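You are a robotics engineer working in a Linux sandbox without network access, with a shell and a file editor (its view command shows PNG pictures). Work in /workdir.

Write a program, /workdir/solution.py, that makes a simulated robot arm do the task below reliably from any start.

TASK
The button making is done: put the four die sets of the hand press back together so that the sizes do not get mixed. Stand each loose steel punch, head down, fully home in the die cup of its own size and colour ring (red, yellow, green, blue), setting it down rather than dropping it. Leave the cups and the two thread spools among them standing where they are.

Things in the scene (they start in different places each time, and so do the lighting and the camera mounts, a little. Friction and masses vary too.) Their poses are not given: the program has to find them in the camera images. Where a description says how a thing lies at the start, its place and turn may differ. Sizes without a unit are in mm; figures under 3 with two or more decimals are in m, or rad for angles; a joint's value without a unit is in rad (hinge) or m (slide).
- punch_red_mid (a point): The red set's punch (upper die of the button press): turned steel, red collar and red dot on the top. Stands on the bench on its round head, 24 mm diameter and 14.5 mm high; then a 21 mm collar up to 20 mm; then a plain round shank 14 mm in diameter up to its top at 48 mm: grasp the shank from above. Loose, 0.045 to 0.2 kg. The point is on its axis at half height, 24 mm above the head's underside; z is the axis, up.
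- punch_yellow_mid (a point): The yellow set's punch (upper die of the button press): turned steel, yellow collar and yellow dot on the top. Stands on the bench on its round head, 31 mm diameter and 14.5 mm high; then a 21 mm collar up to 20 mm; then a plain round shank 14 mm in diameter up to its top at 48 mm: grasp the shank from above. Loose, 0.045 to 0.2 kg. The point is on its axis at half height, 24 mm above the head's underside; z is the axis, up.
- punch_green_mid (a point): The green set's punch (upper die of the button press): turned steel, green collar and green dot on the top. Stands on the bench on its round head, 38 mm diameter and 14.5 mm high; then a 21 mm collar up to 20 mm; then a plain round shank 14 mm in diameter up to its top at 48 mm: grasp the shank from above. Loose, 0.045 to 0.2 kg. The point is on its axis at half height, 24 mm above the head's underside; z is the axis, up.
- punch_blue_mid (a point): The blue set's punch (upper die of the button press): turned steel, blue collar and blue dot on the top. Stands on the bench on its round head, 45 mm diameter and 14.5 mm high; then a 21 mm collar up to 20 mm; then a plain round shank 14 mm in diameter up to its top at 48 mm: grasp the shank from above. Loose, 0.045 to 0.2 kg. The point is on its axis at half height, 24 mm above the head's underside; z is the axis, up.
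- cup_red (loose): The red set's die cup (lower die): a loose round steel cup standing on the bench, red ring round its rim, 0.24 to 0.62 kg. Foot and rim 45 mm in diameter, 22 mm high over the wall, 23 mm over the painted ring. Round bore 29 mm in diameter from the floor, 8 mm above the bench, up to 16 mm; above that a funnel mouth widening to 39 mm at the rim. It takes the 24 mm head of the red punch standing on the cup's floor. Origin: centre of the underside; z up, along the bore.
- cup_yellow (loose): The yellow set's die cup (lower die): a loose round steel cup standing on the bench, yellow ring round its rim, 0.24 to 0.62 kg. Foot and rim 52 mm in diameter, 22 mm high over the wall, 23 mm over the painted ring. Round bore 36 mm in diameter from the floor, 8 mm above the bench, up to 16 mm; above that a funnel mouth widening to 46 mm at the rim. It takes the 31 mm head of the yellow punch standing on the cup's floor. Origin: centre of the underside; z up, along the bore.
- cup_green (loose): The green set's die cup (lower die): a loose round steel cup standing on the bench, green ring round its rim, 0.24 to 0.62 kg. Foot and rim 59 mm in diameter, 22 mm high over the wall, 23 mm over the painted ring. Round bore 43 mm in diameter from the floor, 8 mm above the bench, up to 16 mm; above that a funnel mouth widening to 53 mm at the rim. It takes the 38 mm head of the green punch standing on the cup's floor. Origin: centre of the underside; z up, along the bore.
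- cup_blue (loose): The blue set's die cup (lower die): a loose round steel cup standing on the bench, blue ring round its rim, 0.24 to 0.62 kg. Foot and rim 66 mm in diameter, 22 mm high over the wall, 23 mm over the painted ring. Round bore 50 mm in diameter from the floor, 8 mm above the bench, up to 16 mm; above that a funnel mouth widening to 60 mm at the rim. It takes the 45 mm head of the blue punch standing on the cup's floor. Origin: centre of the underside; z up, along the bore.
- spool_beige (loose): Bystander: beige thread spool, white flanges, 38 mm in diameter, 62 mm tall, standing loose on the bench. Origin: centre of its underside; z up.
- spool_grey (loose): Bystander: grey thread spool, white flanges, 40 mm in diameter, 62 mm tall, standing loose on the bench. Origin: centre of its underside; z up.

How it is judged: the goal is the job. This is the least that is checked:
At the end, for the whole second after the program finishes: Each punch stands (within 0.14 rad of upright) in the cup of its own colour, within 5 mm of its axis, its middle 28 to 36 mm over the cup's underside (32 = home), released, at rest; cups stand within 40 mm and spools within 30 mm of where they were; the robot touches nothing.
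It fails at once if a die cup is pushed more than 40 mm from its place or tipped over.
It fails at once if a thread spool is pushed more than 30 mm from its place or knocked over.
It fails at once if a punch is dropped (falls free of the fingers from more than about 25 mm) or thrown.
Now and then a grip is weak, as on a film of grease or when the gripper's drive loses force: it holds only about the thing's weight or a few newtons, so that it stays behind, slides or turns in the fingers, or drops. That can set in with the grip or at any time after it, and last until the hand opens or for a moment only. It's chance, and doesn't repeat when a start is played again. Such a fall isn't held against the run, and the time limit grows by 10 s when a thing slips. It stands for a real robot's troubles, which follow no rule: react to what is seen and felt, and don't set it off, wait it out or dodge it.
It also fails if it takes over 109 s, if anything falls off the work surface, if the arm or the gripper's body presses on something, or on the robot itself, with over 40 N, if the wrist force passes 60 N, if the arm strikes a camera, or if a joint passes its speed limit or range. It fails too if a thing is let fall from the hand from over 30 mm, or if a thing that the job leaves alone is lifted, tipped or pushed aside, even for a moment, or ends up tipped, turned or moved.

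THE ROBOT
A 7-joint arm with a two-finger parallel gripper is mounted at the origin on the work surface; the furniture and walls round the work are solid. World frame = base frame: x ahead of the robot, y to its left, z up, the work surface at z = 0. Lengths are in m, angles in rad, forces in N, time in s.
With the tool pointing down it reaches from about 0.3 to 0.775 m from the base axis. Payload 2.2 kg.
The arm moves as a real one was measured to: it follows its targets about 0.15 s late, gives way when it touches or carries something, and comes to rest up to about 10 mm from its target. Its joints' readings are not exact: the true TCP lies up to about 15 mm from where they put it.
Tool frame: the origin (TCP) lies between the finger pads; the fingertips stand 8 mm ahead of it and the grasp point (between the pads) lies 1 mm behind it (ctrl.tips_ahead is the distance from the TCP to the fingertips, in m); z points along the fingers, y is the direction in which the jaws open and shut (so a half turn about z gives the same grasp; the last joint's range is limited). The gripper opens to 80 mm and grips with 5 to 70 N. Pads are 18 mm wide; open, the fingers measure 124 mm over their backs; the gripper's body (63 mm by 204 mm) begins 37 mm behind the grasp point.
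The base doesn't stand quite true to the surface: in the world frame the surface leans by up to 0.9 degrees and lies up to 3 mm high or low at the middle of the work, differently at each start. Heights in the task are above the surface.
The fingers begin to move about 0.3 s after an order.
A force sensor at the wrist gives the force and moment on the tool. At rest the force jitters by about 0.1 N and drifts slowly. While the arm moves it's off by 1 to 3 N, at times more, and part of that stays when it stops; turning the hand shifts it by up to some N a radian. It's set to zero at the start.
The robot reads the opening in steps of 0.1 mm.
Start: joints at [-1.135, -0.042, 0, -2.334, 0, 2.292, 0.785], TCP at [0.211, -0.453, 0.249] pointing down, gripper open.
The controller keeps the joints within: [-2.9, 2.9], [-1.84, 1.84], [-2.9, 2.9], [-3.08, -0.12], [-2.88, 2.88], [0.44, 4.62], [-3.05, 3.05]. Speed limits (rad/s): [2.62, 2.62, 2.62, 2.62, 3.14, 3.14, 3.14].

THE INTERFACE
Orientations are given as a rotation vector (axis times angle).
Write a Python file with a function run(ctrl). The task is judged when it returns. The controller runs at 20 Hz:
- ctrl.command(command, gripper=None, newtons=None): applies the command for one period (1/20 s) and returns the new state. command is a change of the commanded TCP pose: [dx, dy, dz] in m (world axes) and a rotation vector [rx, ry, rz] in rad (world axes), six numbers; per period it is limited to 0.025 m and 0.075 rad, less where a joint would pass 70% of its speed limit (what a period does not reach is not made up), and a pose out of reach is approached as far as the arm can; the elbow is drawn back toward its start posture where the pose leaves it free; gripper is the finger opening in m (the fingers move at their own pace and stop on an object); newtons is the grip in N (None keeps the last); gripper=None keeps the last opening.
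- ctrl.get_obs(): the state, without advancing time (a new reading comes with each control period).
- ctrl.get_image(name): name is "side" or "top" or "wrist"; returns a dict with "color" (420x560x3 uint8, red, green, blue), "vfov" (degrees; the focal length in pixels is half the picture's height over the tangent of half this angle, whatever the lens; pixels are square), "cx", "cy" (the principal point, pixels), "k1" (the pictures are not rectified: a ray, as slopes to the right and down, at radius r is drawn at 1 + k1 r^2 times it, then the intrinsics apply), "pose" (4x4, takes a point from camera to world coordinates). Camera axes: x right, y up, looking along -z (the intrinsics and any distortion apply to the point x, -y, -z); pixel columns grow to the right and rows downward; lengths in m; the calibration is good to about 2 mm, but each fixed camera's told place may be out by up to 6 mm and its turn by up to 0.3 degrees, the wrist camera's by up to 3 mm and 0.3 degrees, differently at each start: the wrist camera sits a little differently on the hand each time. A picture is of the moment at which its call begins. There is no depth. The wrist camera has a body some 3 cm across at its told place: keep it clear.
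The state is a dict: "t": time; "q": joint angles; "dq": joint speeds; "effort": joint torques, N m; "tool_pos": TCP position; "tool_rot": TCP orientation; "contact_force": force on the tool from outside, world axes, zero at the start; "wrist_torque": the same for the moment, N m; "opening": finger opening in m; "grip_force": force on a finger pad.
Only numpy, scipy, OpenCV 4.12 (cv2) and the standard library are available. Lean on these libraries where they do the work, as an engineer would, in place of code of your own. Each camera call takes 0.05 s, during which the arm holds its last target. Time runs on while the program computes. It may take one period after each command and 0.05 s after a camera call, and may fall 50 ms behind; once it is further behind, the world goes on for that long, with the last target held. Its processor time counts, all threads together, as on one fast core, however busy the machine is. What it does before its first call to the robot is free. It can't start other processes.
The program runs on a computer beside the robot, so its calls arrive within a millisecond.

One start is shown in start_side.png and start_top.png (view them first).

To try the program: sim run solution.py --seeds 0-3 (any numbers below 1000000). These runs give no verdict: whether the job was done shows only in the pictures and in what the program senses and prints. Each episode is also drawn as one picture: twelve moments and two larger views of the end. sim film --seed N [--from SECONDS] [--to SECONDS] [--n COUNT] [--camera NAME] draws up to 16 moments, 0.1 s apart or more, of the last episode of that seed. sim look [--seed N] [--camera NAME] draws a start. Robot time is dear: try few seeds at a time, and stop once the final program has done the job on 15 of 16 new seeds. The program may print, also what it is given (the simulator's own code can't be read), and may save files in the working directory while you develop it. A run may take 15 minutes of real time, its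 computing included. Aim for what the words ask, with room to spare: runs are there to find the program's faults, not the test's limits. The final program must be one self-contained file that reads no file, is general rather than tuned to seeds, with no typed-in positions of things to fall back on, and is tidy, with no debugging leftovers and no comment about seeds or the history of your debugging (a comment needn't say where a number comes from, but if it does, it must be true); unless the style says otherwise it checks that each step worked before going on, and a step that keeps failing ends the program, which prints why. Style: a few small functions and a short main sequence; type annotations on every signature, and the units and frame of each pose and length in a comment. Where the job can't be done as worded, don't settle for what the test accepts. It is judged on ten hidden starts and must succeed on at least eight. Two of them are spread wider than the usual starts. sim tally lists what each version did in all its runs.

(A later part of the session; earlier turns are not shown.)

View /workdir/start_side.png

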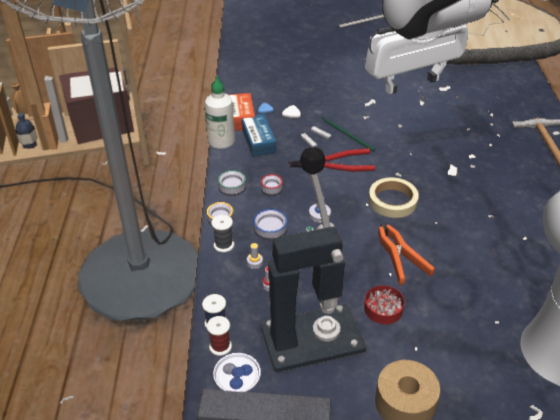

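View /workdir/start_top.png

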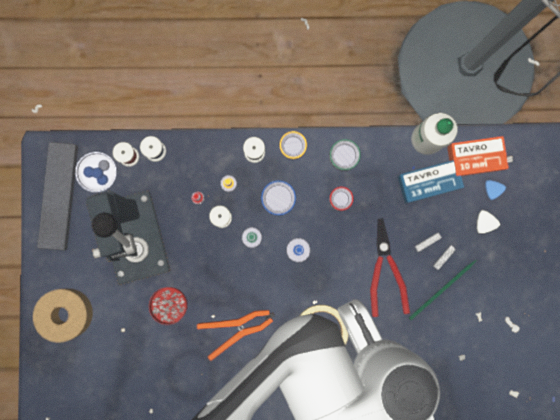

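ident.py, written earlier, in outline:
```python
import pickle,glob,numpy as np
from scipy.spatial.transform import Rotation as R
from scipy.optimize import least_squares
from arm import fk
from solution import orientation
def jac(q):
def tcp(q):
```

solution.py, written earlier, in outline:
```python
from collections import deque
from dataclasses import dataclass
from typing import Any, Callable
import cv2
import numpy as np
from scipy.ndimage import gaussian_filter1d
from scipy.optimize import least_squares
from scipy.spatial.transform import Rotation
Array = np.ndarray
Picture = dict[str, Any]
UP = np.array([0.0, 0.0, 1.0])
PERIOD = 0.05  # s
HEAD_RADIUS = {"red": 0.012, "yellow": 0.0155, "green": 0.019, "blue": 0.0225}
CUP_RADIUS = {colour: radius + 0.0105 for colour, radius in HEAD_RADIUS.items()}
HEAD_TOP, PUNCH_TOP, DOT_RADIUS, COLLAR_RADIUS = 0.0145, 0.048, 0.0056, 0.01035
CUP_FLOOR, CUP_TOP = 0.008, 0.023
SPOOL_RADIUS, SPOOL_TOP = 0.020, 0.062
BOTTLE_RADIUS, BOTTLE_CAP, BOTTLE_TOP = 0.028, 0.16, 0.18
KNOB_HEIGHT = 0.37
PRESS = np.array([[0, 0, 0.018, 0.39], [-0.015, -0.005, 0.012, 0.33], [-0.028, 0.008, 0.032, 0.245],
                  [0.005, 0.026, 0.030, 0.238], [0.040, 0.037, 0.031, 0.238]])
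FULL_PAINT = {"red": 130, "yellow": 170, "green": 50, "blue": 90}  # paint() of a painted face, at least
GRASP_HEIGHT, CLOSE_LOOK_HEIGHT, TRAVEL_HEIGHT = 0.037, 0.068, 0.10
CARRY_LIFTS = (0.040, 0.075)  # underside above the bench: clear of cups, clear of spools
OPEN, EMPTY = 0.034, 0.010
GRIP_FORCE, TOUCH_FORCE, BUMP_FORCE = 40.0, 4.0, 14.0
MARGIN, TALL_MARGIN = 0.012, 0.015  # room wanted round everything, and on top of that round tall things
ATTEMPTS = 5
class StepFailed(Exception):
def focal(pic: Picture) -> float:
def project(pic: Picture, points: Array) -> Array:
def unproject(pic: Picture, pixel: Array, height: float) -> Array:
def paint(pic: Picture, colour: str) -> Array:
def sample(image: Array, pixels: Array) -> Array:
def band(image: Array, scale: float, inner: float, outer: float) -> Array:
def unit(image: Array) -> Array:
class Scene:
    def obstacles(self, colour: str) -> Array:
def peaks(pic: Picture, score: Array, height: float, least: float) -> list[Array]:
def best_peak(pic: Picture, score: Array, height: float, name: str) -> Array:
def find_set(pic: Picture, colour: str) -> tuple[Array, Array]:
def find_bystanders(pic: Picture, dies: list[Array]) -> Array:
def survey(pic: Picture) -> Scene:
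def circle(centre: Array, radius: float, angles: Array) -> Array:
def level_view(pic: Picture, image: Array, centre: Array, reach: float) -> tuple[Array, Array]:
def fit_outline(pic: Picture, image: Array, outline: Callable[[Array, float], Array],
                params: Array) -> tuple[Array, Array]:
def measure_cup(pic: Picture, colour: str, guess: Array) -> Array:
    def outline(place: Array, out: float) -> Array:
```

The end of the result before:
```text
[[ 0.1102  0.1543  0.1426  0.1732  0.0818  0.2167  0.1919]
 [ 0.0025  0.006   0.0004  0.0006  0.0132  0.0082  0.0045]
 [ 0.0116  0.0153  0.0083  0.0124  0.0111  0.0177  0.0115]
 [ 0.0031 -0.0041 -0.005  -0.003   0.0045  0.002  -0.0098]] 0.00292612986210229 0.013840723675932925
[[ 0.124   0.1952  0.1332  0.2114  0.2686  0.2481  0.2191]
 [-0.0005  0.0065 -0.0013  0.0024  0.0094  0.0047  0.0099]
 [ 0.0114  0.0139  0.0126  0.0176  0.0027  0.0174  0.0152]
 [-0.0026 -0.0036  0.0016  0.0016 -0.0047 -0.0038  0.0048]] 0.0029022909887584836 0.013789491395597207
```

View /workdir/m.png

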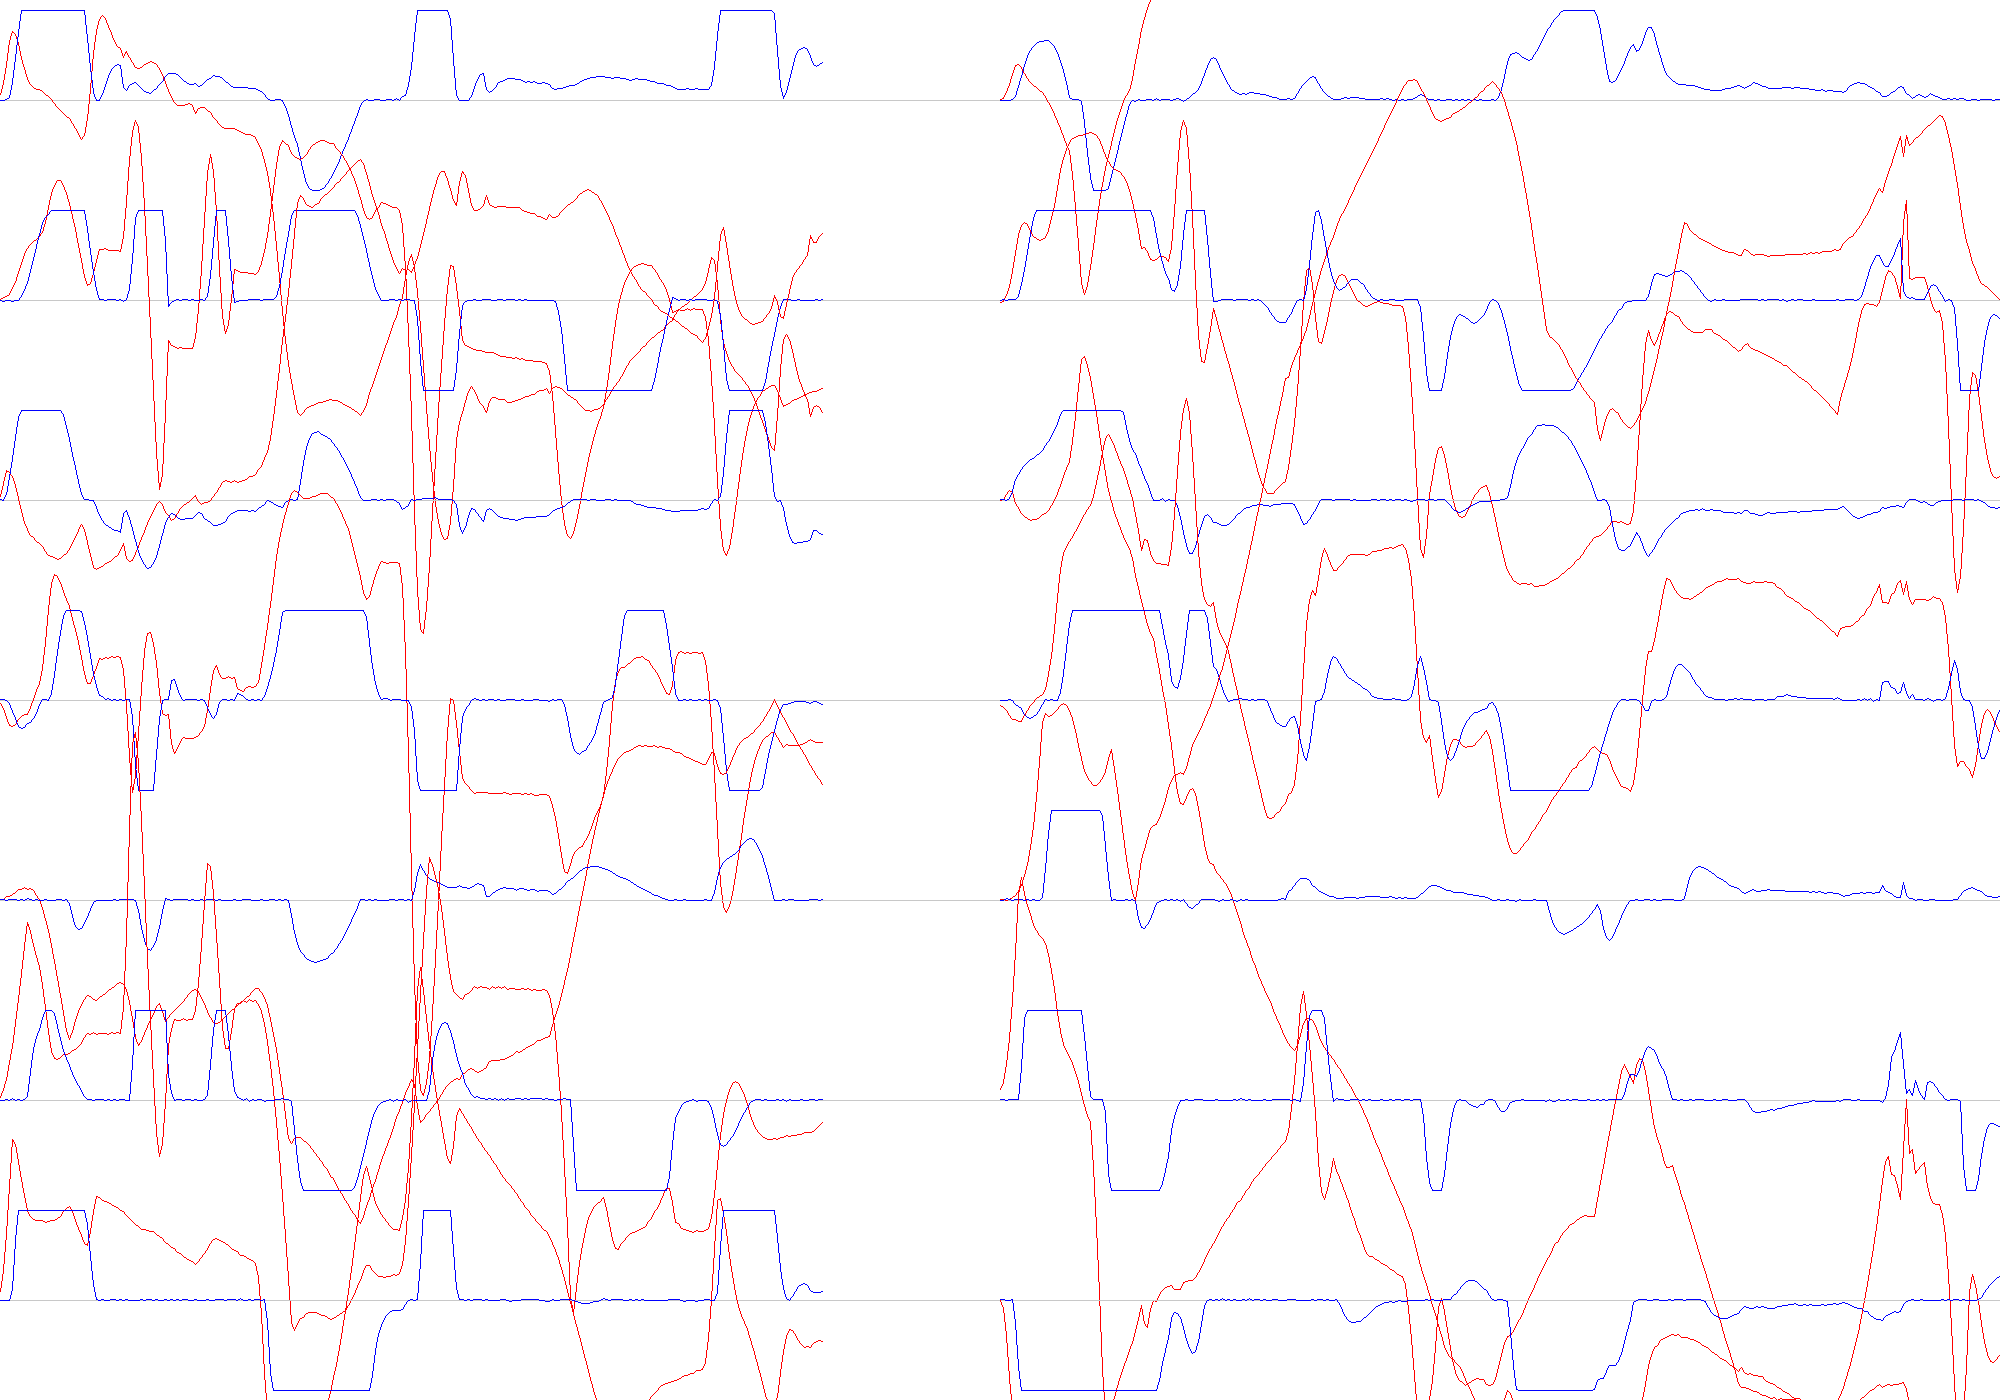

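```bash
cd /workdir; cat > ident2.py <<'E'
from ident import *
np.set_printoptions(precision=3,suppress=True,linewidth=220)
L=load()[1]
for o,p,r in L[::1]:
    if 4.0<o['t']<6.7 or 13.9<o['t']<15.6:
        J=jac(o['q']);e=np.r_[p-o['tool_pos'],(r*R.from_rotvec(o['tool_rot']).inv()).as_rotvec()]
        print('%.2f'%o['t'],(np.linalg.pinv(J)@e*1000).round(0),(o['dq']*1000).round(0),o['effort'].round(2))
for o,p,r in L[::12]: print('%.1f'%o['t'],o['q'])
E
python3 ident2.py
```

```text
4.04 [ 15.   8. -13.  25. -24. -18.   8.] [ 71.  -3. -38.  56.   0.  -0.  -1.] [  0.8  -46.13   6.65  20.32  -0.5    1.41  -0.19]
4.09 [ 14.   6. -14.  20. -23. -16.   9.] [ 68.  -2. -37.  51.  -1.   0.   0.] [  0.45 -45.94   6.23  19.97  -0.47   1.39  -0.14]
4.14 [ 12.   4. -14.  16. -22. -15.   9.] [ 57.  -0. -41.  35.  -2.  -0.  -0.] [  0.26 -46.03   6.04  19.89  -0.44   1.43  -0.11]
4.19 [ 11.   2. -14.  12. -20. -14.   9.] [ 46.   1. -43.  19.   1.  -0.   2.] [  0.23 -46.28   6.    19.96  -0.41   1.46  -0.11]
4.24 [ 10.   0. -14.   9. -19. -13.  10.] [ 34.   1. -43.   5.  -1.  -1.  -2.] [  0.32 -46.61   6.05  20.08  -0.38   1.52  -0.11]
4.29 [  9.  -2. -13.   6. -18. -11.  10.] [ 25.   1. -41.  -3.  -1.  -0.   1.] [  0.47 -46.89   6.18  20.08  -0.32   1.55  -0.09]
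4.34 [  9.  -4. -12.   3. -16. -10.  11.] [ 18.   1. -36.  -1.   0.  -0.  -0.] [  0.66 -47.08   6.29  20.    -0.26   1.57  -0.08]
4.39 [  9.  -6. -12.   0. -15.  -9.  11.] [ 14.  -0. -30.   1.  -0.   0.   1.] [  0.82 -47.26   6.36  19.89  -0.21   1.55  -0.06]
4.44 [  8.  -8. -11.  -2. -14.  -8.  12.] [ 10.   2. -24.   1.  -2.  -1.  -1.] [  0.94 -47.48   6.39  19.79  -0.15   1.56  -0.05]
4.49 [  8. -10. -10.  -5. -13.  -6.  12.] [ 10.   1. -21.   2.   0.   2.  -0.] [  1.   -47.64   6.4   19.71  -0.1    1.57  -0.02]
4.54 [  8. -12. -10.  -8. -12.  -5.  13.] [ 11.   0. -15.   0.  -1.   1.   1.] [  1.   -47.85   6.38  19.63  -0.     1.59   0.  ]
4.59 [  7. -14.  -9. -11. -11.  -4.  13.] [ 10.   0. -13.   1.   1.  -0.  -0.] [  0.96 -48.03   6.33  19.56   0.06   1.61   0.02]
4.64 [  7. -16.  -9. -13. -10.  -3.  14.] [ 12.  -1. -12.  -1.  -0.   1.   2.] [  0.92 -48.23   6.29  19.48   0.13   1.64   0.04]
4.69 [  6. -18.  -8. -16.  -8.  -1.  14.] [13.  1. -9.  0. -0. -1. -1.] [  0.86 -48.43   6.23  19.44   0.23   1.67   0.07]
4.74 [  6. -20.  -8. -19.  -7.  -0.  15.] [11. -1. -9. -1. -0. -1.  0.] [  0.81 -48.65   6.2   19.38   0.31   1.7    0.11]
4.79 [  5. -22.  -8. -21.  -6.   1.  15.] [11.  1. -8.  0. -1. -0.  1.] [  0.79 -48.84   6.17  19.32   0.39   1.73   0.11]
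4.84 [  4. -24.  -7. -24.  -5.   2.  16.] [ 9. -2. -8.  0. -1. -1. -0.] [  0.76 -48.97   6.14  19.22   0.46   1.72   0.14]
4.89 [  4. -26.  -7. -27.  -3.   4.  16.] [ 9. -8. -8.  1. -1.  0.  0.] [  0.77 -49.01   6.14  19.05   0.55   1.73   0.16]
4.94 [  3. -28.  -6. -30.  -2.   5.  16.] [  7. -12.  -8.  -3.  -1.  -0.  -1.] [  0.82 -48.99   6.16  18.92   0.63   1.71   0.2 ]
4.99 [  3. -29.  -6. -32.  -1.   6.  17.] [  6. -21. -10. -16.  -1.  -0.  -0.] [  0.81 -48.94   6.16  18.86   0.74   1.72   0.2 ]
5.04 [  2. -29.  -5. -33.   1.   7.  17.] [  4. -27.  -7. -27.  -0.   0.   0.] [  0.83 -48.86   6.14  18.85   0.81   1.73   0.23]
5.09 [  2. -30.  -5. -34.   2.   8.  18.] [  3. -34.  -7. -37.  -2.   1.   1.] [  0.84 -48.79   6.09  18.86   0.91   1.77   0.25]
5.14 [  1. -29.  -4. -34.   3.   9.  18.] [  1. -38.  -8. -41.   0.   1.  -0.] [  0.84 -48.69   6.1   18.89   0.99   1.81   0.27]
5.19 [  1. -29.  -4. -34.   5.  11.  18.] [  1. -38.  -6. -44.   2.   1.  -1.] [  0.85 -48.61   6.08  18.87   1.09   1.84   0.28]
5.24 [  1. -28.  -3. -34.   6.  12.  19.] [  1. -37.  -6. -45.   1.   1.  -0.] [  0.85 -48.51   6.02  18.89   1.2    1.88   0.31]
5.34 [  1. -24.  -3. -31.   7.  14.  18.] [  2. -29.  -5. -37.  15.   0.   1.] [  0.83 -48.37   6.    18.92   1.2    1.98   0.32]
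5.39 [  1. -18.  -3. -29.   8.  19.  18.] [  1. -22.  -5. -29.  18.  -1.   0.] [  0.86 -48.05   5.96  18.75   1.23   1.99   0.31]
5.44 [  2. -12.  -3. -27.   8.  25.  16.] [  3.  -9.  -8. -27.  25.   1.   2.] [  0.92 -47.35   5.87  18.39   1.2    2.05   0.3 ]
5.49 [  3.  -4.  -3. -25.   9.  32.  14.] [ 11.  -1. -18. -43.  31.  -1.  -1.] [  0.97 -46.44   5.83  18.17   1.2    2.2    0.26]
5.54 [  4.   4.  -3. -21.   9.  40.  12.] [ 20.   1. -30. -69.  35.  -2.  -0.] [  1.03 -45.39   5.85  18.15   1.2    2.47   0.21]
5.59 [  5.  13.  -3. -15.   9.  48.   9.] [ 26.  -1. -41. -91.  37.  28.  -1.] [  1.08 -44.26   5.88  18.23   1.19   2.64   0.15]
5.64 [ 6. 22. -2. -8.  9. 53.  6.] [  31.   17.  -39. -102.   37.   90.   -0.] [  1.14 -43.27   5.91  18.18   1.17   2.62   0.1 ]
5.69 [ 6. 30. -1.  0. 10. 55.  3.] [ 35.  60. -32. -77.  33. 139.  -1.] [  1.09 -42.87   5.85  18.16   1.16   2.61   0.04]
5.74 [ 6. 33. -0.  7. 10. 53.  0.] [ 39. 107. -24. -43.  25. 168.   1.] [  0.97 -43.14   5.81  18.29   1.16   2.61  -0.01]
5.79 [ 4. 33.  1. 12.  9. 48. -2.] [ 37. 146. -17.  -3.  21. 178.  -0.] [  0.78 -43.96   5.82  18.56   1.16   2.63  -0.08]
5.84 [ 3. 29.  2. 16.  9. 41. -3.] [ 28. 153.  -6.  -0.  16. 192.   1.] [  0.65 -45.22   5.91  19.42   1.14   2.66  -0.15]
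5.89 [ 1. 26.  3. 20.  8. 33. -5.] [ 18. 133.   0.   1.  12. 176.   0.] [  0.54 -46.43   6.07  20.33   1.13   2.71  -0.21]
5.94 [-0. 24.  4. 24.  7. 26. -7.] [ 13. 102.   1.  14.  10. 136.  -1.] [  0.48 -47.     6.2   20.8    1.12   2.76  -0.23]
5.99 [-1. 23.  5. 27.  7. 20. -9.] [ 8. 74.  1. 41.  7. 83.  1.] [  0.51 -46.95   6.29  20.73   1.11   2.73  -0.27]
6.04 [ -2.  23.   6.  28.   6.  16. -11.] [ 5. 50.  0. 62.  6. 37. -0.] [  0.6  -46.55   6.33  20.39   1.1    2.72  -0.3 ]
6.09 [ -3.  23.   7.  28.   6.  14. -13.] [ 2. 32. -0. 72.  5. -2. -0.] [  0.72 -45.99   6.36  20.03   1.1    2.67  -0.34]
6.14 [ -3.  23.   7.  28.   6.  13. -15.] [ 1. 20.  1. 70.  3.  2.  1.] [  0.85 -45.45   6.42  19.68   1.09   2.53  -0.38]
6.19 [ -4.  24.   8.  27.   5.  12. -16.] [ 1. 16.  0. 61.  2.  0. -6.] [  0.94 -45.07   6.5   19.47   1.09   2.4   -0.4 ]
6.24 [ -4.  25.   9.  26.   5.  11. -18.] [  2.  19.   0.  53.   2.   1. -18.] [  0.95 -44.85   6.51  19.38   1.1    2.32  -0.4 ]
6.29 [ -5.  25.   9.  26.   5.   9. -19.] [  4.  23.   0.  45.   5.  -0. -28.] [  0.95 -44.82   6.52  19.38   1.09   2.27  -0.41]
6.34 [ -5.  25.   9.  25.   5.   8. -19.] [  3.  29.   1.  37.   4.  -1. -33.] [  0.91 -44.92   6.56  19.47   1.08   2.25  -0.4 ]
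6.39 [ -5.  25.   9.  25.   5.   6. -19.] [  5.  34.  -0.  33.   4.   0. -37.] [  0.87 -45.08   6.58  19.54   1.1    2.22  -0.39]
6.44 [ -6.  24.   9.  25.   5.   5. -19.] [  4.  35.   1.  31.   4.   1. -38.] [  0.82 -45.29   6.62  19.63   1.09   2.2   -0.38]
6.49 [ -6.  23.  10.  24.   6.   4. -19.] [  4.  35.  -0.  28.   3.   1. -36.] [  0.81 -45.47   6.67  19.7    1.12   2.17  -0.38]
6.54 [ -6.  22.  10.  23.   6.   2. -18.] [  3.  30.  -1.  23.   4.  -0. -36.] [  0.81 -45.61   6.71  19.75   1.09   2.15  -0.38]
6.59 [ -6.  21.  10.  23.   6.   1. -17.] [  2.  25.  -0.  20.   5.   0. -31.] [  0.81 -45.71   6.75  19.78   1.1    2.08  -0.38]
6.64 [ -6.  20.  10.  22.   6.  -1. -17.] [  0.  18.  -1.  18.   5.  -1. -28.] [  0.82 -45.76   6.79  19.78   1.1    2.02  -0.4 ]
6.69 [ -6.  19.   9.  22.   6.  -1. -16.] [  1.  11.  -1.  12.   5.   1. -22.] [  0.84 -45.76   6.81  19.76   1.09   1.96  -0.38]
13.94 [ -8.   3.   6.  12.   6. -29. -11.] [ 20.   1. -18.   6.  14.  -9.  -8.] [  0.86 -38.35   3.82  17.87   1.11   0.63  -0.39]
13.99 [ -8.   2.   6.  12.   6. -29. -11.] [ 21.  -0. -19.   6.  14.  -8.  -7.] [  0.86 -38.42   3.81  17.87   1.1    0.64  -0.39]
14.04 [ -8.   1.   6.  11.   6. -28. -11.] [ 21.   1. -21.   4.  14.  -6. -10.] [  0.85 -38.48   3.79  17.86   1.1    0.63  -0.38]
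14.09 [ -8.   1.   6.  11.   6. -28. -11.] [ 20.   1. -20.   4.  14.  -6.  -9.] [  0.84 -38.57   3.77  17.88   1.1    0.65  -0.39]
14.14 [ -8.   0.   6.  10.   6. -28. -11.] [ 19.  -0. -19.   5.  14.  -5.  -8.] [  0.85 -38.64   3.74  17.87   1.1    0.63  -0.38]
14.19 [ -9.  -0.   6.  10.   6. -28. -11.] [ 19.  -1. -18.   3.  14.  -3. -10.] [  0.85 -38.73   3.75  17.89   1.09   0.65  -0.38]
14.24 [ -9.  -1.   6.   9.   6. -28. -11.] [ 18.  -2. -19.   3.  12.  -2.  -8.] [  0.87 -38.82   3.73  17.89   1.1    0.63  -0.38]
14.29 [ -9.  -2.   6.   9.   6. -28. -11.] [ 18.   0. -17.   3.  13.  -1.  -9.] [  0.85 -38.9    3.72  17.88   1.11   0.65  -0.39]
14.34 [ -9.  -2.   6.   8.   6. -28. -11.] [ 16.  -0. -17.   3.  13.  -2. -10.] [  0.85 -38.98   3.72  17.89   1.1    0.64  -0.39]
14.39 [ -9.  -3.   6.   8.   6. -28. -11.] [ 16.  -1. -18.   3.  14.  -2.  -9.] [  0.86 -39.07   3.69  17.89   1.1    0.64  -0.37]
14.44 [ -9.  -4.   6.   7.   6. -28. -11.] [ 17.  -0. -18.   2.  12.  -2.  -8.] [  0.86 -39.17   3.69  17.91   1.11   0.64  -0.39]
14.49 [ -9.  -4.   6.   6.   6. -28. -11.] [ 15.  -1. -16.   2.  11.  -2.  -9.] [  0.86 -39.27   3.68  17.9    1.09   0.62  -0.39]
14.54 [ -9.  -5.   6.   6.   6. -28. -11.] [ 16.  -1. -16.   3.  12.  -2.  -8.] [  0.86 -39.35   3.66  17.91   1.11   0.64  -0.39]
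14.59 [ -9.  -6.   6.   5.   6. -28. -11.] [ 15.  -1. -16.   3.  12.  -2.  -7.] [  0.88 -39.45   3.64  17.9    1.11   0.65  -0.39]
14.64 [ -9.  -7.   6.   5.   6. -28. -11.] [ 15.  -0. -16.   2.  10.  -2.  -6.] [  0.87 -39.53   3.64  17.91   1.1    0.63  -0.4 ]
14.69 [ -9.  -7.   7.   4.   6. -28. -11.] [ 15.   1. -16.   4.  11.  -1.  -8.] [  0.87 -39.61   3.63  17.9    1.11   0.61  -0.38]
14.79 [ -8.  -5.   6.   5.   6. -26. -11.] [ 14.  -1. -13.   0.   9.  -2.  -7.] [  0.85 -39.78   3.62  17.91   1.1    0.64  -0.39]
14.84 [ -8.  -2.   6.   5.   6. -24. -11.] [ 13.  -1. -12.  -0.   6.   0.  -4.] [  0.9  -39.45   3.61  17.82   1.09   0.64  -0.38]
14.89 [ -8.  -0.   6.   5.   6. -21. -12.] [ 16.   0. -16.  -1.   7.   1.  -6.] [  0.92 -39.03   3.57  17.62   1.09   0.67  -0.38]
14.94 [ -8.   2.   6.   5.   6. -19. -12.] [ 23.   0. -21.  -1.   8.   0.  -8.] [  0.89 -38.58   3.53  17.36   1.11   0.69  -0.4 ]
14.99 [ -7.   4.   6.   6.   6. -17. -13.] [ 26.   1. -26.  -1.  11.  -0. -11.] [  0.87 -38.15   3.53  17.11   1.1    0.69  -0.39]
15.04 [ -7.   7.   6.   6.   7. -14. -14.] [ 27.  -0. -29.  -1.  11.  -1. -13.] [  0.85 -37.69   3.51  16.86   1.12   0.71  -0.4 ]
15.09 [ -7.  10.   6.   7.   7. -12. -14.] [ 29.   0. -30.   0.  12.   1. -13.] [  0.87 -37.15   3.51  16.59   1.1    0.73  -0.39]
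15.14 [ -7.  14.   6.   7.   7.  -9. -15.] [ 28.   6. -30.  -1.  12.  -0. -14.] [  0.87 -36.67   3.47  16.34   1.11   0.77  -0.4 ]
15.19 [ -7.  17.   6.   8.   8.  -5. -16.] [ 27.  21. -27.   2.  11.  -1. -19.] [  0.84 -36.44   3.42  16.23   1.1    0.88  -0.39]
15.24 [ -6.  20.   6.   8.   8.  -2. -16.] [ 24.  37. -25.  -0.  13.  -1. -20.] [  0.81 -36.37   3.39  16.27   1.1    1.03  -0.39]
15.29 [ -6.  22.   5.   9.   8.   2. -17.] [ 20.  54. -24.   2.  12.  -0. -26.] [  0.8  -36.53   3.37  16.44   1.1    1.22  -0.38]
15.34 [ -6.  24.   5.  10.   8.   6. -17.] [ 19.  65. -21.  -2.  11.  -0. -28.] [  0.78 -36.77   3.37  16.69   1.09   1.43  -0.39]
15.39 [ -5.  25.   5.  12.   8.  11. -17.] [ 14.  74. -21.   1.  13.  -1. -32.] [  0.8  -37.03   3.43  16.98   1.09   1.65  -0.39]
15.44 [ -4.  25.   5.  13.   9.  15. -16.] [ 12.  74. -20.  -1.  12.  -1. -33.] [  0.8  -37.31   3.48  17.34   1.09   1.9   -0.39]
15.49 [ -3.  26.   5.  14.   8.  20. -16.] [  6.  62. -13.  29.  25.  -4. -33.] [  0.95 -36.85   3.5   16.87   1.03   1.94  -0.38]
15.54 [ -2.  27.   5.  14.   8.  25. -15.] [  5.  55. -14.  30.  17.   2. -28.] [  1.04 -36.58   3.53  16.72   1.02   2.07  -0.37]
15.59 [ -1.  29.   4.  13.   8.  30. -15.] [  7.  56. -13.  31.  13.  26. -25.] [  1.14 -36.27   3.6   16.53   1.02   2.08  -0.39]
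0.4 [-1.135 -0.042  0.    -2.336 -0.     2.292  0.785]
1.0 [-1.114 -0.018  0.022 -2.344  0.     2.346  0.688]
1.6 [-1.072  0.127  0.098 -2.329  0.118  2.572  0.142]
2.2 [-1.132  0.391  0.266 -2.126  0.304  2.613 -0.615]
2.8 [-1.158  0.627  0.349 -1.848  0.299  2.433 -1.022]
3.5 [-1.158  0.681  0.351 -1.765  0.293  2.352 -1.101]
4.1 [-1.141  0.777  0.319 -1.679  0.291  2.352 -1.126]
4.7 [-1.127  0.777  0.302 -1.675  0.291  2.352 -1.126]
5.3 [-1.124  0.764  0.297 -1.689  0.292  2.352 -1.126]
5.9 [-1.11   0.795  0.286 -1.713  0.307  2.405 -1.126]
6.5 [-1.108  0.817  0.286 -1.686  0.309  2.414 -1.137]
7.1 [-1.107  0.82   0.286 -1.682  0.312  2.414 -1.145]
7.8 [-1.106  0.797  0.286 -1.669  0.317  2.396 -1.145]
8.4 [-1.106  0.743  0.281 -1.702  0.327  2.35  -1.14 ]
9.0 [-1.104  0.729  0.279 -1.716  0.329  2.345 -1.131]
9.6 [-1.061  0.644  0.324 -1.874  0.329  2.344 -1.245]
10.2 [-0.978  0.536  0.393 -2.066  0.307  2.344 -1.41 ]
10.8 [-0.903  0.485  0.406 -2.142  0.285  2.344 -1.504]
11.5 [-0.853  0.481  0.359 -2.145  0.276  2.367 -1.531]
12.1 [-0.817  0.505  0.327 -2.133  0.276  2.389 -1.531]
12.7 [-0.805  0.515  0.317 -2.121  0.303  2.389 -1.536]
13.3 [-0.791  0.515  0.304 -2.12   0.315  2.387 -1.549]
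13.9 [-0.778  0.515  0.29  -2.118  0.324  2.378 -1.556]
14.5 [-0.767  0.515  0.279 -2.116  0.332  2.375 -1.562]
15.2 [-0.755  0.515  0.267 -2.116  0.339  2.375 -1.568]
15.8 [-0.746  0.554  0.257 -2.109  0.346  2.391 -1.583]
16.4 [-0.741  0.561  0.254 -2.105  0.348  2.404 -1.584]
17.0 [-0.739  0.503  0.254 -2.095  0.352  2.372 -1.584]
17.6 [-0.739  0.456  0.249 -2.125  0.357  2.327 -1.571]
```

```bash
cd /workdir; cat > ident3.py <<'E'
from ident import *
np.set_printoptions(precision=3,suppress=True,linewidth=220)
KQ=np.array([40,30,50,25,35,25,10.]);KX=np.array([750,750,750,15,15,15.])
for L in load():
    T=[];V=[];Acc=[]
    for i in range(1,len(L)-1):
        o,p,r=L[i];J=jac(o['q']);e=np.r_[p-o['tool_pos'],(r*R.from_rotvec(o['tool_rot']).inv()).as_rotvec()]
        T.append(KQ*(np.linalg.pinv(J)@e)+J.T@(KX*e));V.append(o['dq']);Acc.append((L[i+1][0]['dq']-L[i-1][0]['dq'])/(L[i+1][0]['t']-L[i-1][0]['t']))
    T,V,Acc=map(np.array,(T,V,Acc))
    for j in range(7):
        m=(abs(V[:,j])>.012)&(abs(V).max(1)<.6);X=np.c_[np.sign(V[:,j]),np.ones(len(V)),V,Acc][m]
        x=np.linalg.solve(X.T@X+1e-3*np.eye(16),X.T@T[m,j]);print(j+1,m.sum(),x[:2],x[2+j],x[9+j],np.std(X@x-T[m,j]).round(2))
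from solution import *
L=load()[1]
for o,p,r in L[::25]:
    F=fk(o['q']);b,bend=forearm_balls(o['tool_pos'][None],-Rotation.from_rotvec(o['tool_rot']).as_matrix()[None,:,2])
    print((F[4]@[0,.078,0,1])[:3]-b[0,1,:3],(F[4]@[0,.075,-.11,1])[:3]-b[0,3,:3],o['q'][2])
E
python3 ident3.py
```

```text
1 207 [ 3.433 -3.45 ] 43.56893099424286 3.7653726810352786 0.57
2 126 [ 1.68  -1.425] 34.98256596585129 3.3397028354719067 0.59
3 166 [0.852 0.831] 22.17772472157294 3.050517891154275 0.54
4 122 [0.923 0.673] 33.443281487994085 3.1180286174890277 0.38
5 105 [0.302 0.162] 14.291548521670418 0.776890475073258 0.39
6 106 [ 1.577 -0.08 ] 3.0824592395488564 -0.8556504355243714 0.25
7 95 [ 0.32 -0.02] 4.509193005833397 0.24736228164117038 0.04
1 167 [0.107 0.107] 26.090880266100527 4.072028941572827 0.31
2 185 [ 1.956 -0.641] 35.969909334479375 3.003573399701205 0.86
3 185 [-0.282  0.342] 47.28917351905948 4.583588384467211 0.75
4 165 [0.718 0.22 ] 42.841021982886744 2.24634832111362 0.55
5 118 [ 0.815 -0.406] 8.619597356734937 0.5158113408557543 0.08
6 108 [1.276 0.104] 11.547091808408585 0.6706654836199024 0.16
7 144 [0.352 0.118] 5.061068637008291 0.36191503019623283 0.04
[ 0. -0. -0.] [ 0. -0.  0.] 8.848420413712375e-05
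[-0.002  0.001 -0.   ] [-0.003 -0.    -0.   ] 0.10853772724864412
[-0.018  0.007 -0.004] [-0.028 -0.004 -0.004] 0.35194387367402913
[-0.017  0.007 -0.003] [-0.027 -0.004 -0.004] 0.31311706301948794
[-0.016  0.006 -0.003] [-0.026 -0.004 -0.003] 0.2949935261508851
[-0.017  0.007 -0.003] [-0.027 -0.003 -0.004] 0.28633239543880606
[-0.015  0.006 -0.003] [-0.024 -0.004 -0.003] 0.28588918143600134
[-0.015  0.005 -0.002] [-0.024 -0.005 -0.003] 0.2963177851757342
[-0.019  0.    -0.   ] [-0.025 -0.014 -0.001] 0.40775951381075703
[-0.017 -0.001 -0.   ] [-0.022 -0.012 -0.001] 0.3312916316214522
[-0.016 -0.    -0.   ] [-0.02  -0.011 -0.001] 0.3059967662492297
[-0.014 -0.    -0.   ] [-0.018 -0.011 -0.   ] 0.28021461319022833
[-0.014  0.     0.   ] [-0.018 -0.01  -0.   ] 0.25656772183014137
[-0.012 -0.    -0.   ] [-0.016 -0.009 -0.   ] 0.2537634080612645
```

```bash
cd /workdir; cat > ident4.py <<'E'
from ident import *
np.set_printoptions(precision=3,suppress=True,linewidth=220)
LL=load();q0=LL[0][0][0]['q']
def simq(L,w):
    qc=q0.copy();P=[]
    for o,p,r in L:
        a,b=tcp(qc);J=jac(qc);Ji=np.linalg.pinv(J);qc=qc+Ji@np.r_[p-a,(r*b.inv()).as_rotvec()]+(np.eye(7)-Ji@J)@(w*(q0-qc))
        P.append(qc)
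    return np.array(P)
def res(w): return np.concatenate([simq(L,w)[:-3,2]-np.array([o['q'][2] for o,_,_ in L])[3:] for L in LL])
r=least_squares(res,np.array([0,0,.03,0,.03,0,0]),x_scale=.01,max_nfev=10);print(r.x,np.std(r.fun),abs(r.fun).max())
E
python3 ident4.py
```

```text
[-0.001  0.063  0.027  0.182  0.013  0.044  0.005] 0.010335455566418227 0.034409835386475435
```

```bash
cd /workdir; cat >> ident4.py <<'E'
for m in ([0,0,1,0,0,0,0],[0,0,1,0,1,0,0],[0,1,1,1,1,1,0],[1]*7,[0,1,1,1,0,0,0],[0,1,1,1,1,0,0]):
    m=np.array(m);r=least_squares(lambda k:res(k*m),[.03],max_nfev=8);print(m,r.x,np.std(r.fun),abs(r.fun).max())
def sim2(L,k,mode):
    qc=q0.copy();P=[]
    for o,p,r in L:
        a,b=tcp(qc);J=jac(qc);Ji=np.linalg.pinv(J);qc=qc+Ji@np.r_[p-a,(r*b.inv()).as_rotvec()]+(np.eye(7)-Ji@J)@(k*(q0-qc))
        P.append(qc)
    return np.array(P)
E
python3 ident4.py
```

```text
[-0.001  0.063  0.027  0.182  0.013  0.044  0.005] 0.010335455566418227 0.034409835386475435
[0 0 1 0 0 0 0] [0.017] 0.08408089536664079 0.16502834744862938
[0 0 1 0 1 0 0] [0.04] 0.02538027929305105 0.04662488341275517
[0 1 1 1 1 1 0] [0.027] 0.013046291123138886 0.04301489016999374
[1 1 1 1 1 1 1] [-0.002] 0.16025628384641882 0.5588056171470188
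[0 1 1 1 0 0 0] [0.014] 0.08767380903651438 0.16209364296507195
[0 1 1 1 1 0 0] [0.028] 0.012020837543241795 0.03924706329940353
```

```bash
cd /workdir; cat > plant.py <<'E'
from ident import *
KQ=np.array([40,30,50,25,35,25,10.]);KX=np.array([750,750,750,15,15,15.])
DQ=np.array([4,6,5,5,3,2,1.]);DX=np.array([37,37,37,2,2,2.])
class Plant:
    def __init__(s,q,f=np.array([.9,1.9,.6,1.0,.8,1.2,.35]),delay=10,dsc=1.0):
        s.q=q.copy();s.dq=q*0;s.qc=q.copy();s.q0=np.array([-1.135,-.042,0,-2.334,0,2.292,.785]);s.p,s.r=tcp(q);s.f=f;s.buf=[q.copy()]*delay;s.t=0;s.dsc=dsc
    def get_obs(s):
        p,r=tcp(s.q);return dict(t=s.t,q=s.q.copy(),dq=s.dq.copy(),tool_pos=p,tool_rot=r.as_rotvec(),contact_force=np.zeros(3),opening=.03)
    def command(s,c,**k):
        s.p=s.p+c[:3];s.r=R.from_rotvec(c[3:])*s.r;old=s.qc
        for i in range(2):
            a,b=tcp(s.qc);J=jac(s.qc);Ji=np.linalg.pinv(J);s.qc=s.qc+Ji@np.r_[s.p-a,(s.r*b.inv()).as_rotvec()]+(np.eye(7)-Ji@J)@(.0135*np.array([0,1,1,1,1,1,0])*(s.q0-s.qc))
        J=jac(s.q);K=np.diag(KQ)+J.T@(KX[:,None]*J);D=(np.diag(DQ)+J.T@(DX[:,None]*J))*s.dsc;F=fk(s.q);M=np.diag([.3,.3,.3,.3,.1,.1,.08])
        for k,m,c in((2,3,(0,0,-.06)),(3,3.5,(-.04,.04,0)),(4,1.5,(0,.04,-.1)),(5,1.7,(.06,0,0)),(6,1.7,(0,0,.11))):
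            P=(F[k]@np.r_[c,1])[:3];Jv=np.array([np.cross(T[:3,2],P-T[:3,3])*(j<=k) for j,T in enumerate(F)]).T;M+=m*Jv.T@Jv
        h=.005;A=M+h*D
        for i in range(10):
            s.buf.append(old+(s.qc-old)*(i+1)/10);b=M@s.dq+h*K@(s.buf.pop(0)-s.q);v=s.dq.copy()
            for _ in range(4):
                for j in range(7):
                    x=b[j]-A[j]@v+A[j,j]*v[j];v[j]=np.sign(x)*max(abs(x)-h*s.f[j],0)/A[j,j]
            s.dq=v;s.q=s.q+h*v
        s.t+=.05;return s.get_obs()
if __name__=='__main__':
    LL=load()
    def res(x,delay):
        out=[]
        for L in LL:
            P=Plant(L[0][0]['q'],x[:7],delay,x[7]);tl=L[0][0]['t']-.05
            for o,p,r in L[:290]:
                while o['t']-tl>.08: P.command(np.zeros(6));tl+=.05
                tl=o['t'];m=P.command(np.r_[p-P.p,(r*P.r.inv()).as_rotvec()])
                out.append(np.r_[m['tool_pos']-o['tool_pos'],.15*(R.from_rotvec(m['tool_rot'])*R.from_rotvec(o['tool_rot']).inv()).as_rotvec()])
        return np.ravel(out)*1000
    for d in (2,6,10):
        r=least_squares(res,[.9,1.9,.6,1.0,.8,1.2,.35,1.2],args=(d,),diff_step=.03,max_nfev=5);print(d,r.x,r.fun.reshape(-1,6).std(0))
E
OMP_NUM_THREADS=1 python3 plant.py
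```

```text
2 [1.2468 1.1459 1.2279 0.7069 1.1258 1.3069 0.2269 1.7829] [1.4929 2.016  1.5814 0.9106 0.9111 1.2073]
6 [1.13   1.2306 1.0777 0.7646 1.1022 1.3044 0.2712 1.5373] [1.3496 1.7094 1.2105 0.7805 0.8452 0.8392]
10 [0.9688 1.3137 0.9216 0.8516 1.0729 1.2877 0.3099 1.3061] [1.2119 1.4914 0.9803 0.6766 0.803  0.546 ]
```

```bash
cd /workdir; cat > tune.py <<'E'
from plant import *
from collections import deque
from multiprocessing import Pool
import itertools
FT=np.array([.95,1.4,.85,.9,1.05,1.29,.32])
def trial(par,fs=1.,delay=11):
    g,eps,kp,ki,lead=par
    P=Plant(np.array([-1.1,.6,.3,-1.85,.3,2.43,-1.0]),FT*fs,delay,1.25);o=P.get_obs()
    e=P.r.as_euler('ZYX');pose=np.r_[P.p,e[0],-e[1]];H=deque([pose]*4,4);trim=np.zeros(6);off=np.zeros(6);lat=[];T=[]
    def step(ps):
        nonlocal o,trim,pose,off
        pose=ps;H.append(ps);r=R.from_rotvec(o['tool_rot'])
        err=lambda x:np.r_[x[:3]-o['tool_pos'],(orientation(x)*r.inv()).as_rotvec()]
        J=jac(o['q']);K=np.diag(KQ)+J.T@(KX[:,None]*J);late=err(H[0])
        ff=J@np.linalg.solve(K,g*FT*np.clip(np.linalg.pinv(J)@err(H[lead])/eps,-1,1))
        if np.linalg.norm((ps-H[0])*[1,1,1,.2,.2])<.015: trim=trim+ki*late
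        off=ff+trim+kp*late
        o=P.command(np.r_[ps[:3]+off[:3]-P.p,(R.from_rotvec(off[3:])*orientation(ps)*P.r.inv()).as_rotvec()])
    def move(d,sec,vert=False):
        a=pose.copy();m=0;over=0
        for t in np.linspace(0,1,int(sec/.05)+2)[1:]:
            step(a+np.array(d)*t*t*(3-2*t));m=max(m,np.linalg.norm(o['tool_pos'][:2]-a[:2]))
        for n in range(30):
            b=o['tool_pos'];step(pose);m=max(m,np.linalg.norm(o['tool_pos'][:2]-a[:2]))
            if np.linalg.norm(o['tool_pos']-pose[:3])<.0012 and np.linalg.norm(o['tool_pos']-b)<.0004:break
        T.append(n*.05)
        if vert: lat.append(m*1000)
    move([0,0,0,0,0],.5);T.clear()
    for d in([0,-.015,-.03,0,0],[.008,.005,-.02,0,0]):
        move(d,.45);move([0,0,-.03,0,0],.5,1);move([0,0,.04,0,0],.5,1);move([-.05,.12,0,.6,-.2],1.3);move([.005,0,-.012,0,0],.3);move([0,0,-.02,0,0],1,1);move([0,0,.045,0,0],.6,1)
    X=[]
    for i in range(20): step(pose);X.append(o['tool_pos'])
    return np.mean(T),np.max(T),np.mean(lat),np.max(lat),np.ptp(X,axis=0).max()*1000
def ev(par): return par,np.array([trial(par,1),trial(par,.75,14),trial(par,1.3)])
if __name__=='__main__':
    G=[(0,1,0,.13,3)]+list(itertools.product((.6,.85),(.002,.005),(0,.5),(.04,.1),(3,)))+[(0,1,.7,.13,3),(.85,.01,.5,.1,3),(.85,.003,.3,.06,2)]
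    for par,r in Pool(4).imap(ev,G): print(par,' | '.join(' '.join('%.2f'%x for x in a) for a in r))
E
OMP_NUM_THREADS=1 python3 tune.py
```

```text
(0, 1, 0, 0.13, 3) 1.17 1.45 5.35 8.42 2.36 | 1.41 1.45 4.53 5.40 1.04 | 1.19 1.45 6.38 11.54 0.65
(0.6, 0.002, 0, 0.04, 3) 0.81 1.45 3.74 6.87 0.96 | 0.89 1.45 2.86 5.45 0.45 | 1.08 1.45 5.09 8.61 0.92
(0.6, 0.002, 0, 0.1, 3) 1.20 1.45 3.85 7.35 0.48 | 0.93 1.10 2.95 5.19 0.57 | 0.99 1.45 4.56 9.28 0.31
(0.6, 0.002, 0.5, 0.04, 3) 1.05 1.45 3.18 5.19 0.33 | 0.60 1.45 2.53 4.29 0.35 | 0.65 1.45 4.12 6.79 0.02
(0.6, 0.002, 0.5, 0.1, 3) 0.84 1.45 3.38 5.52 0.49 | 0.70 1.45 2.71 4.62 0.58 | 0.99 1.45 4.05 7.42 0.54
(0.6, 0.005, 0, 0.04, 3) 0.97 1.45 3.76 6.94 0.82 | 0.77 1.45 2.81 5.13 0.54 | 1.09 1.45 5.20 8.74 0.73
(0.6, 0.005, 0, 0.1, 3) 1.00 1.45 3.57 7.64 0.75 | 1.08 1.45 3.05 5.50 0.74 | 0.82 1.45 4.62 9.62 0.80
(0.6, 0.005, 0.5, 0.04, 3) 0.98 1.45 3.17 5.31 0.13 | 0.52 0.75 2.51 4.32 0.29 | 0.64 1.45 4.13 6.86 0.10
(0.6, 0.005, 0.5, 0.1, 3) 0.97 1.45 3.51 5.63 0.51 | 0.58 0.75 2.71 4.65 0.28 | 0.99 1.45 4.15 7.31 0.34
(0.85, 0.002, 0, 0.04, 3) 0.66 1.45 2.78 5.05 0.35 | 0.54 1.45 1.82 3.56 0.73 | 1.02 1.45 3.97 7.25 0.71
(0.85, 0.002, 0, 0.1, 3) 0.93 1.25 2.94 5.56 0.44 | 0.59 0.85 1.91 3.58 1.04 | 1.04 1.45 3.82 7.98 0.98
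(0.85, 0.002, 0.5, 0.04, 3) 0.53 1.45 2.47 4.19 0.11 | 0.80 1.45 1.86 3.28 0.98 | 1.10 1.45 3.35 5.70 0.33
(0.85, 0.002, 0.5, 0.1, 3) 0.64 1.45 2.57 4.49 0.38 | 1.00 1.45 2.10 3.39 0.90 | 0.93 1.45 3.49 5.75 0.57
(0.85, 0.005, 0, 0.04, 3) 0.79 1.45 2.79 5.24 0.62 | 0.47 0.55 1.77 3.59 0.22 | 1.10 1.45 3.97 7.28 0.56
(0.85, 0.005, 0, 0.1, 3) 1.18 1.45 3.11 5.55 0.72 | 0.56 0.70 1.98 4.05 0.24 | 0.93 1.45 3.88 8.18 0.20
(0.85, 0.005, 0.5, 0.04, 3) 0.47 0.60 2.40 4.22 0.23 | 0.66 0.85 1.82 3.56 0.06 | 1.00 1.45 3.27 5.77 0.33
(0.85, 0.005, 0.5, 0.1, 3) 0.53 0.95 2.54 4.65 0.68 | 0.81 1.45 2.01 3.55 0.43 | 1.09 1.45 3.59 5.99 0.64
(0, 1, 0.7, 0.13, 3) 0.99 1.45 5.16 8.33 0.72 | 0.83 1.35 5.31 7.28 0.83 | 0.97 1.45 5.92 9.57 0.59
(0.85, 0.01, 0.5, 0.1, 3) 0.78 1.45 3.00 4.66 0.58 | 0.59 0.90 2.18 3.90 0.51 | 1.13 1.45 3.69 5.92 0.86
(0.85, 0.003, 0.3, 0.06, 2) 0.67 1.10 2.67 4.63 0.12 | 0.65 1.45 1.86 3.44 0.15 | 0.90 1.45 3.46 6.49 0.65
```

```bash
cd /workdir; python3 - <<'E'
s=open('tune.py').read()
s=s.replace("if np.linalg.norm((ps-H[0])*[1,1,1,.2,.2])<.015: trim=trim+ki*late","trim=trim+ki*late if np.linalg.norm((ps-H[0])*[1,1,1,.2,.2])<gate else trim*.9")
s=s.replace("g,eps,kp,ki,lead=par","g,eps,kp,ki,lead,gate,n=par").replace("deque([pose]*4,4)","deque([pose]*n,n)").replace("H[lead]","H[-lead]")
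a=s.index("    G=[");b=s.index("    for par,r in")
s=s[:a]+"    G=list(itertools.product((.9,1.05),(.004,.008),(.5,.9),(.05,),(1,),(.001,.01),(4,5)))\n"+s[b:]
open('tune.py','w').write(s)
E
OMP_NUM_THREADS=1 python3 tune.py
```

```text
(0.9, 0.004, 0.5, 0.05, 1, 0.001, 4) 0.49 0.70 2.29 3.85 0.27 | 0.77 1.05 1.70 3.05 0.97 | 0.50 0.90 3.15 5.27 0.30
(0.9, 0.004, 0.5, 0.05, 1, 0.001, 5) 0.41 0.60 2.16 3.64 0.06 | 0.79 1.45 1.46 2.85 0.55 | 0.48 1.15 3.01 5.17 0.43
(0.9, 0.004, 0.5, 0.05, 1, 0.01, 4) 0.50 0.75 2.34 4.09 0.36 | 0.80 1.45 1.68 3.12 1.01 | 0.84 1.45 3.25 5.35 0.07
(0.9, 0.004, 0.5, 0.05, 1, 0.01, 5) 0.44 0.80 2.15 3.80 0.00 | 0.78 1.45 1.48 2.84 0.66 | 0.42 1.20 2.92 4.98 0.54
(0.9, 0.004, 0.9, 0.05, 1, 0.001, 4) 0.68 1.45 2.11 3.74 0.29 | 1.34 1.45 2.50 4.60 2.61 | 0.54 0.90 2.87 4.63 0.19
(0.9, 0.004, 0.9, 0.05, 1, 0.001, 5) 0.47 1.00 2.06 3.53 0.48 | 1.24 1.45 2.22 4.62 2.34 | 0.44 0.90 2.78 4.38 0.00
(0.9, 0.004, 0.9, 0.05, 1, 0.01, 4) 0.68 1.45 2.17 3.91 0.15 | 1.31 1.45 2.61 4.91 2.44 | 0.61 1.45 2.94 4.85 0.51
(0.9, 0.004, 0.9, 0.05, 1, 0.01, 5) 0.48 0.80 2.09 3.60 0.40 | 1.27 1.45 2.45 5.28 2.34 | 0.45 0.70 2.68 4.25 0.00
(0.9, 0.008, 0.5, 0.05, 1, 0.001, 4) 0.52 1.20 2.35 4.24 0.03 | 0.60 0.85 1.75 3.48 0.12 | 1.10 1.45 3.25 5.65 0.28
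(0.9, 0.008, 0.5, 0.05, 1, 0.001, 5) 0.55 1.40 2.18 3.95 0.41 | 0.54 0.80 1.59 3.22 0.51 | 0.58 1.45 3.14 5.63 0.40
(0.9, 0.008, 0.5, 0.05, 1, 0.01, 4) 0.61 1.45 2.44 4.44 0.16 | 0.59 0.85 1.83 3.66 0.11 | 1.21 1.45 3.21 5.82 0.21
(0.9, 0.008, 0.5, 0.05, 1, 0.01, 5) 0.81 1.45 2.22 4.18 0.44 | 0.54 0.80 1.65 3.27 0.48 | 0.47 1.45 3.07 5.34 0.44
(0.9, 0.008, 0.9, 0.05, 1, 0.001, 4) 0.60 1.45 2.22 3.96 0.15 | 1.12 1.45 2.00 3.51 0.49 | 0.66 1.45 2.92 4.98 0.48
(0.9, 0.008, 0.9, 0.05, 1, 0.001, 5) 0.47 1.45 2.02 3.80 0.23 | 0.69 1.15 1.70 3.13 0.89 | 0.82 1.45 2.76 5.09 0.12
(0.9, 0.008, 0.9, 0.05, 1, 0.01, 4) 0.58 1.45 2.25 4.24 0.16 | 1.11 1.45 2.07 3.53 0.27 | 0.60 1.45 2.97 5.11 0.51
(0.9, 0.008, 0.9, 0.05, 1, 0.01, 5) 0.48 1.45 2.01 3.95 0.27 | 0.72 1.15 1.77 3.09 0.88 | 0.95 1.45 2.79 5.12 0.00
(1.05, 0.004, 0.5, 0.05, 1, 0.001, 4) 0.56 0.80 1.86 3.41 0.45 | 1.26 1.45 1.65 2.89 2.90 | 0.54 0.80 2.76 4.64 0.00
(1.05, 0.004, 0.5, 0.05, 1, 0.001, 5) 0.48 0.75 1.68 3.22 0.50 | 1.07 1.45 1.37 2.35 2.26 | 0.42 0.95 2.62 4.28 0.02
(1.05, 0.004, 0.5, 0.05, 1, 0.01, 4) 0.52 0.75 1.89 3.72 0.48 | 1.30 1.45 1.63 2.72 2.91 | 0.68 1.45 2.87 4.92 0.00
(1.05, 0.004, 0.5, 0.05, 1, 0.01, 5) 0.50 0.95 1.71 3.43 0.50 | 1.13 1.45 1.39 2.26 2.94 | 0.49 1.10 2.71 4.78 0.03
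(1.05, 0.004, 0.9, 0.05, 1, 0.001, 4) 0.78 1.45 1.84 3.11 0.83 | 1.45 1.45 7.66 8.62 16.54 | 0.67 1.45 2.52 4.20 0.31
(1.05, 0.004, 0.9, 0.05, 1, 0.001, 5) 0.68 1.45 1.71 2.98 0.34 | 1.45 1.45 7.46 9.78 9.36 | 0.44 0.85 2.43 3.90 0.00
(1.05, 0.004, 0.9, 0.05, 1, 0.01, 4) 0.84 1.45 1.98 3.27 0.89 | 1.45 1.45 7.45 8.75 14.76 | 0.67 1.45 2.53 4.50 0.30
(1.05, 0.004, 0.9, 0.05, 1, 0.01, 5) 0.65 1.45 1.62 2.90 0.15 | 1.45 1.45 8.54 13.18 9.62 | 0.48 0.90 2.46 4.01 0.00
(1.05, 0.008, 0.5, 0.05, 1, 0.001, 4) 0.55 1.40 1.96 3.85 0.25 | 0.81 1.15 1.44 2.93 1.13 | 1.02 1.45 2.82 5.20 0.05
(1.05, 0.008, 0.5, 0.05, 1, 0.001, 5) 0.45 0.80 1.79 3.77 0.10 | 0.67 1.00 1.34 2.77 0.90 | 0.86 1.45 2.77 5.28 0.39
(1.05, 0.008, 0.5, 0.05, 1, 0.01, 4) 0.53 1.45 2.00 3.91 0.22 | 0.83 1.15 1.49 3.03 1.16 | 1.03 1.45 2.94 5.33 0.00
(1.05, 0.008, 0.5, 0.05, 1, 0.01, 5) 0.49 1.10 1.79 3.81 0.00 | 0.68 1.00 1.38 2.75 0.82 | 1.01 1.45 2.72 5.20 0.29
(1.05, 0.008, 0.9, 0.05, 1, 0.001, 4) 0.59 1.10 1.99 3.79 0.27 | 1.26 1.45 2.45 3.01 4.70 | 0.51 0.90 2.60 4.71 0.12
(1.05, 0.008, 0.9, 0.05, 1, 0.001, 5) 0.41 0.70 1.82 3.51 0.36 | 1.12 1.45 1.68 2.64 3.81 | 0.63 1.45 2.34 4.35 0.00
(1.05, 0.008, 0.9, 0.05, 1, 0.01, 4) 0.58 1.10 2.03 3.90 0.21 | 1.28 1.45 2.49 3.17 4.17 | 0.56 1.45 2.67 4.80 0.12
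(1.05, 0.008, 0.9, 0.05, 1, 0.01, 5) 0.47 0.85 1.84 3.72 0.22 | 1.07 1.45 1.80 2.86 3.56 | 0.61 1.45 2.28 4.46 0.00
```

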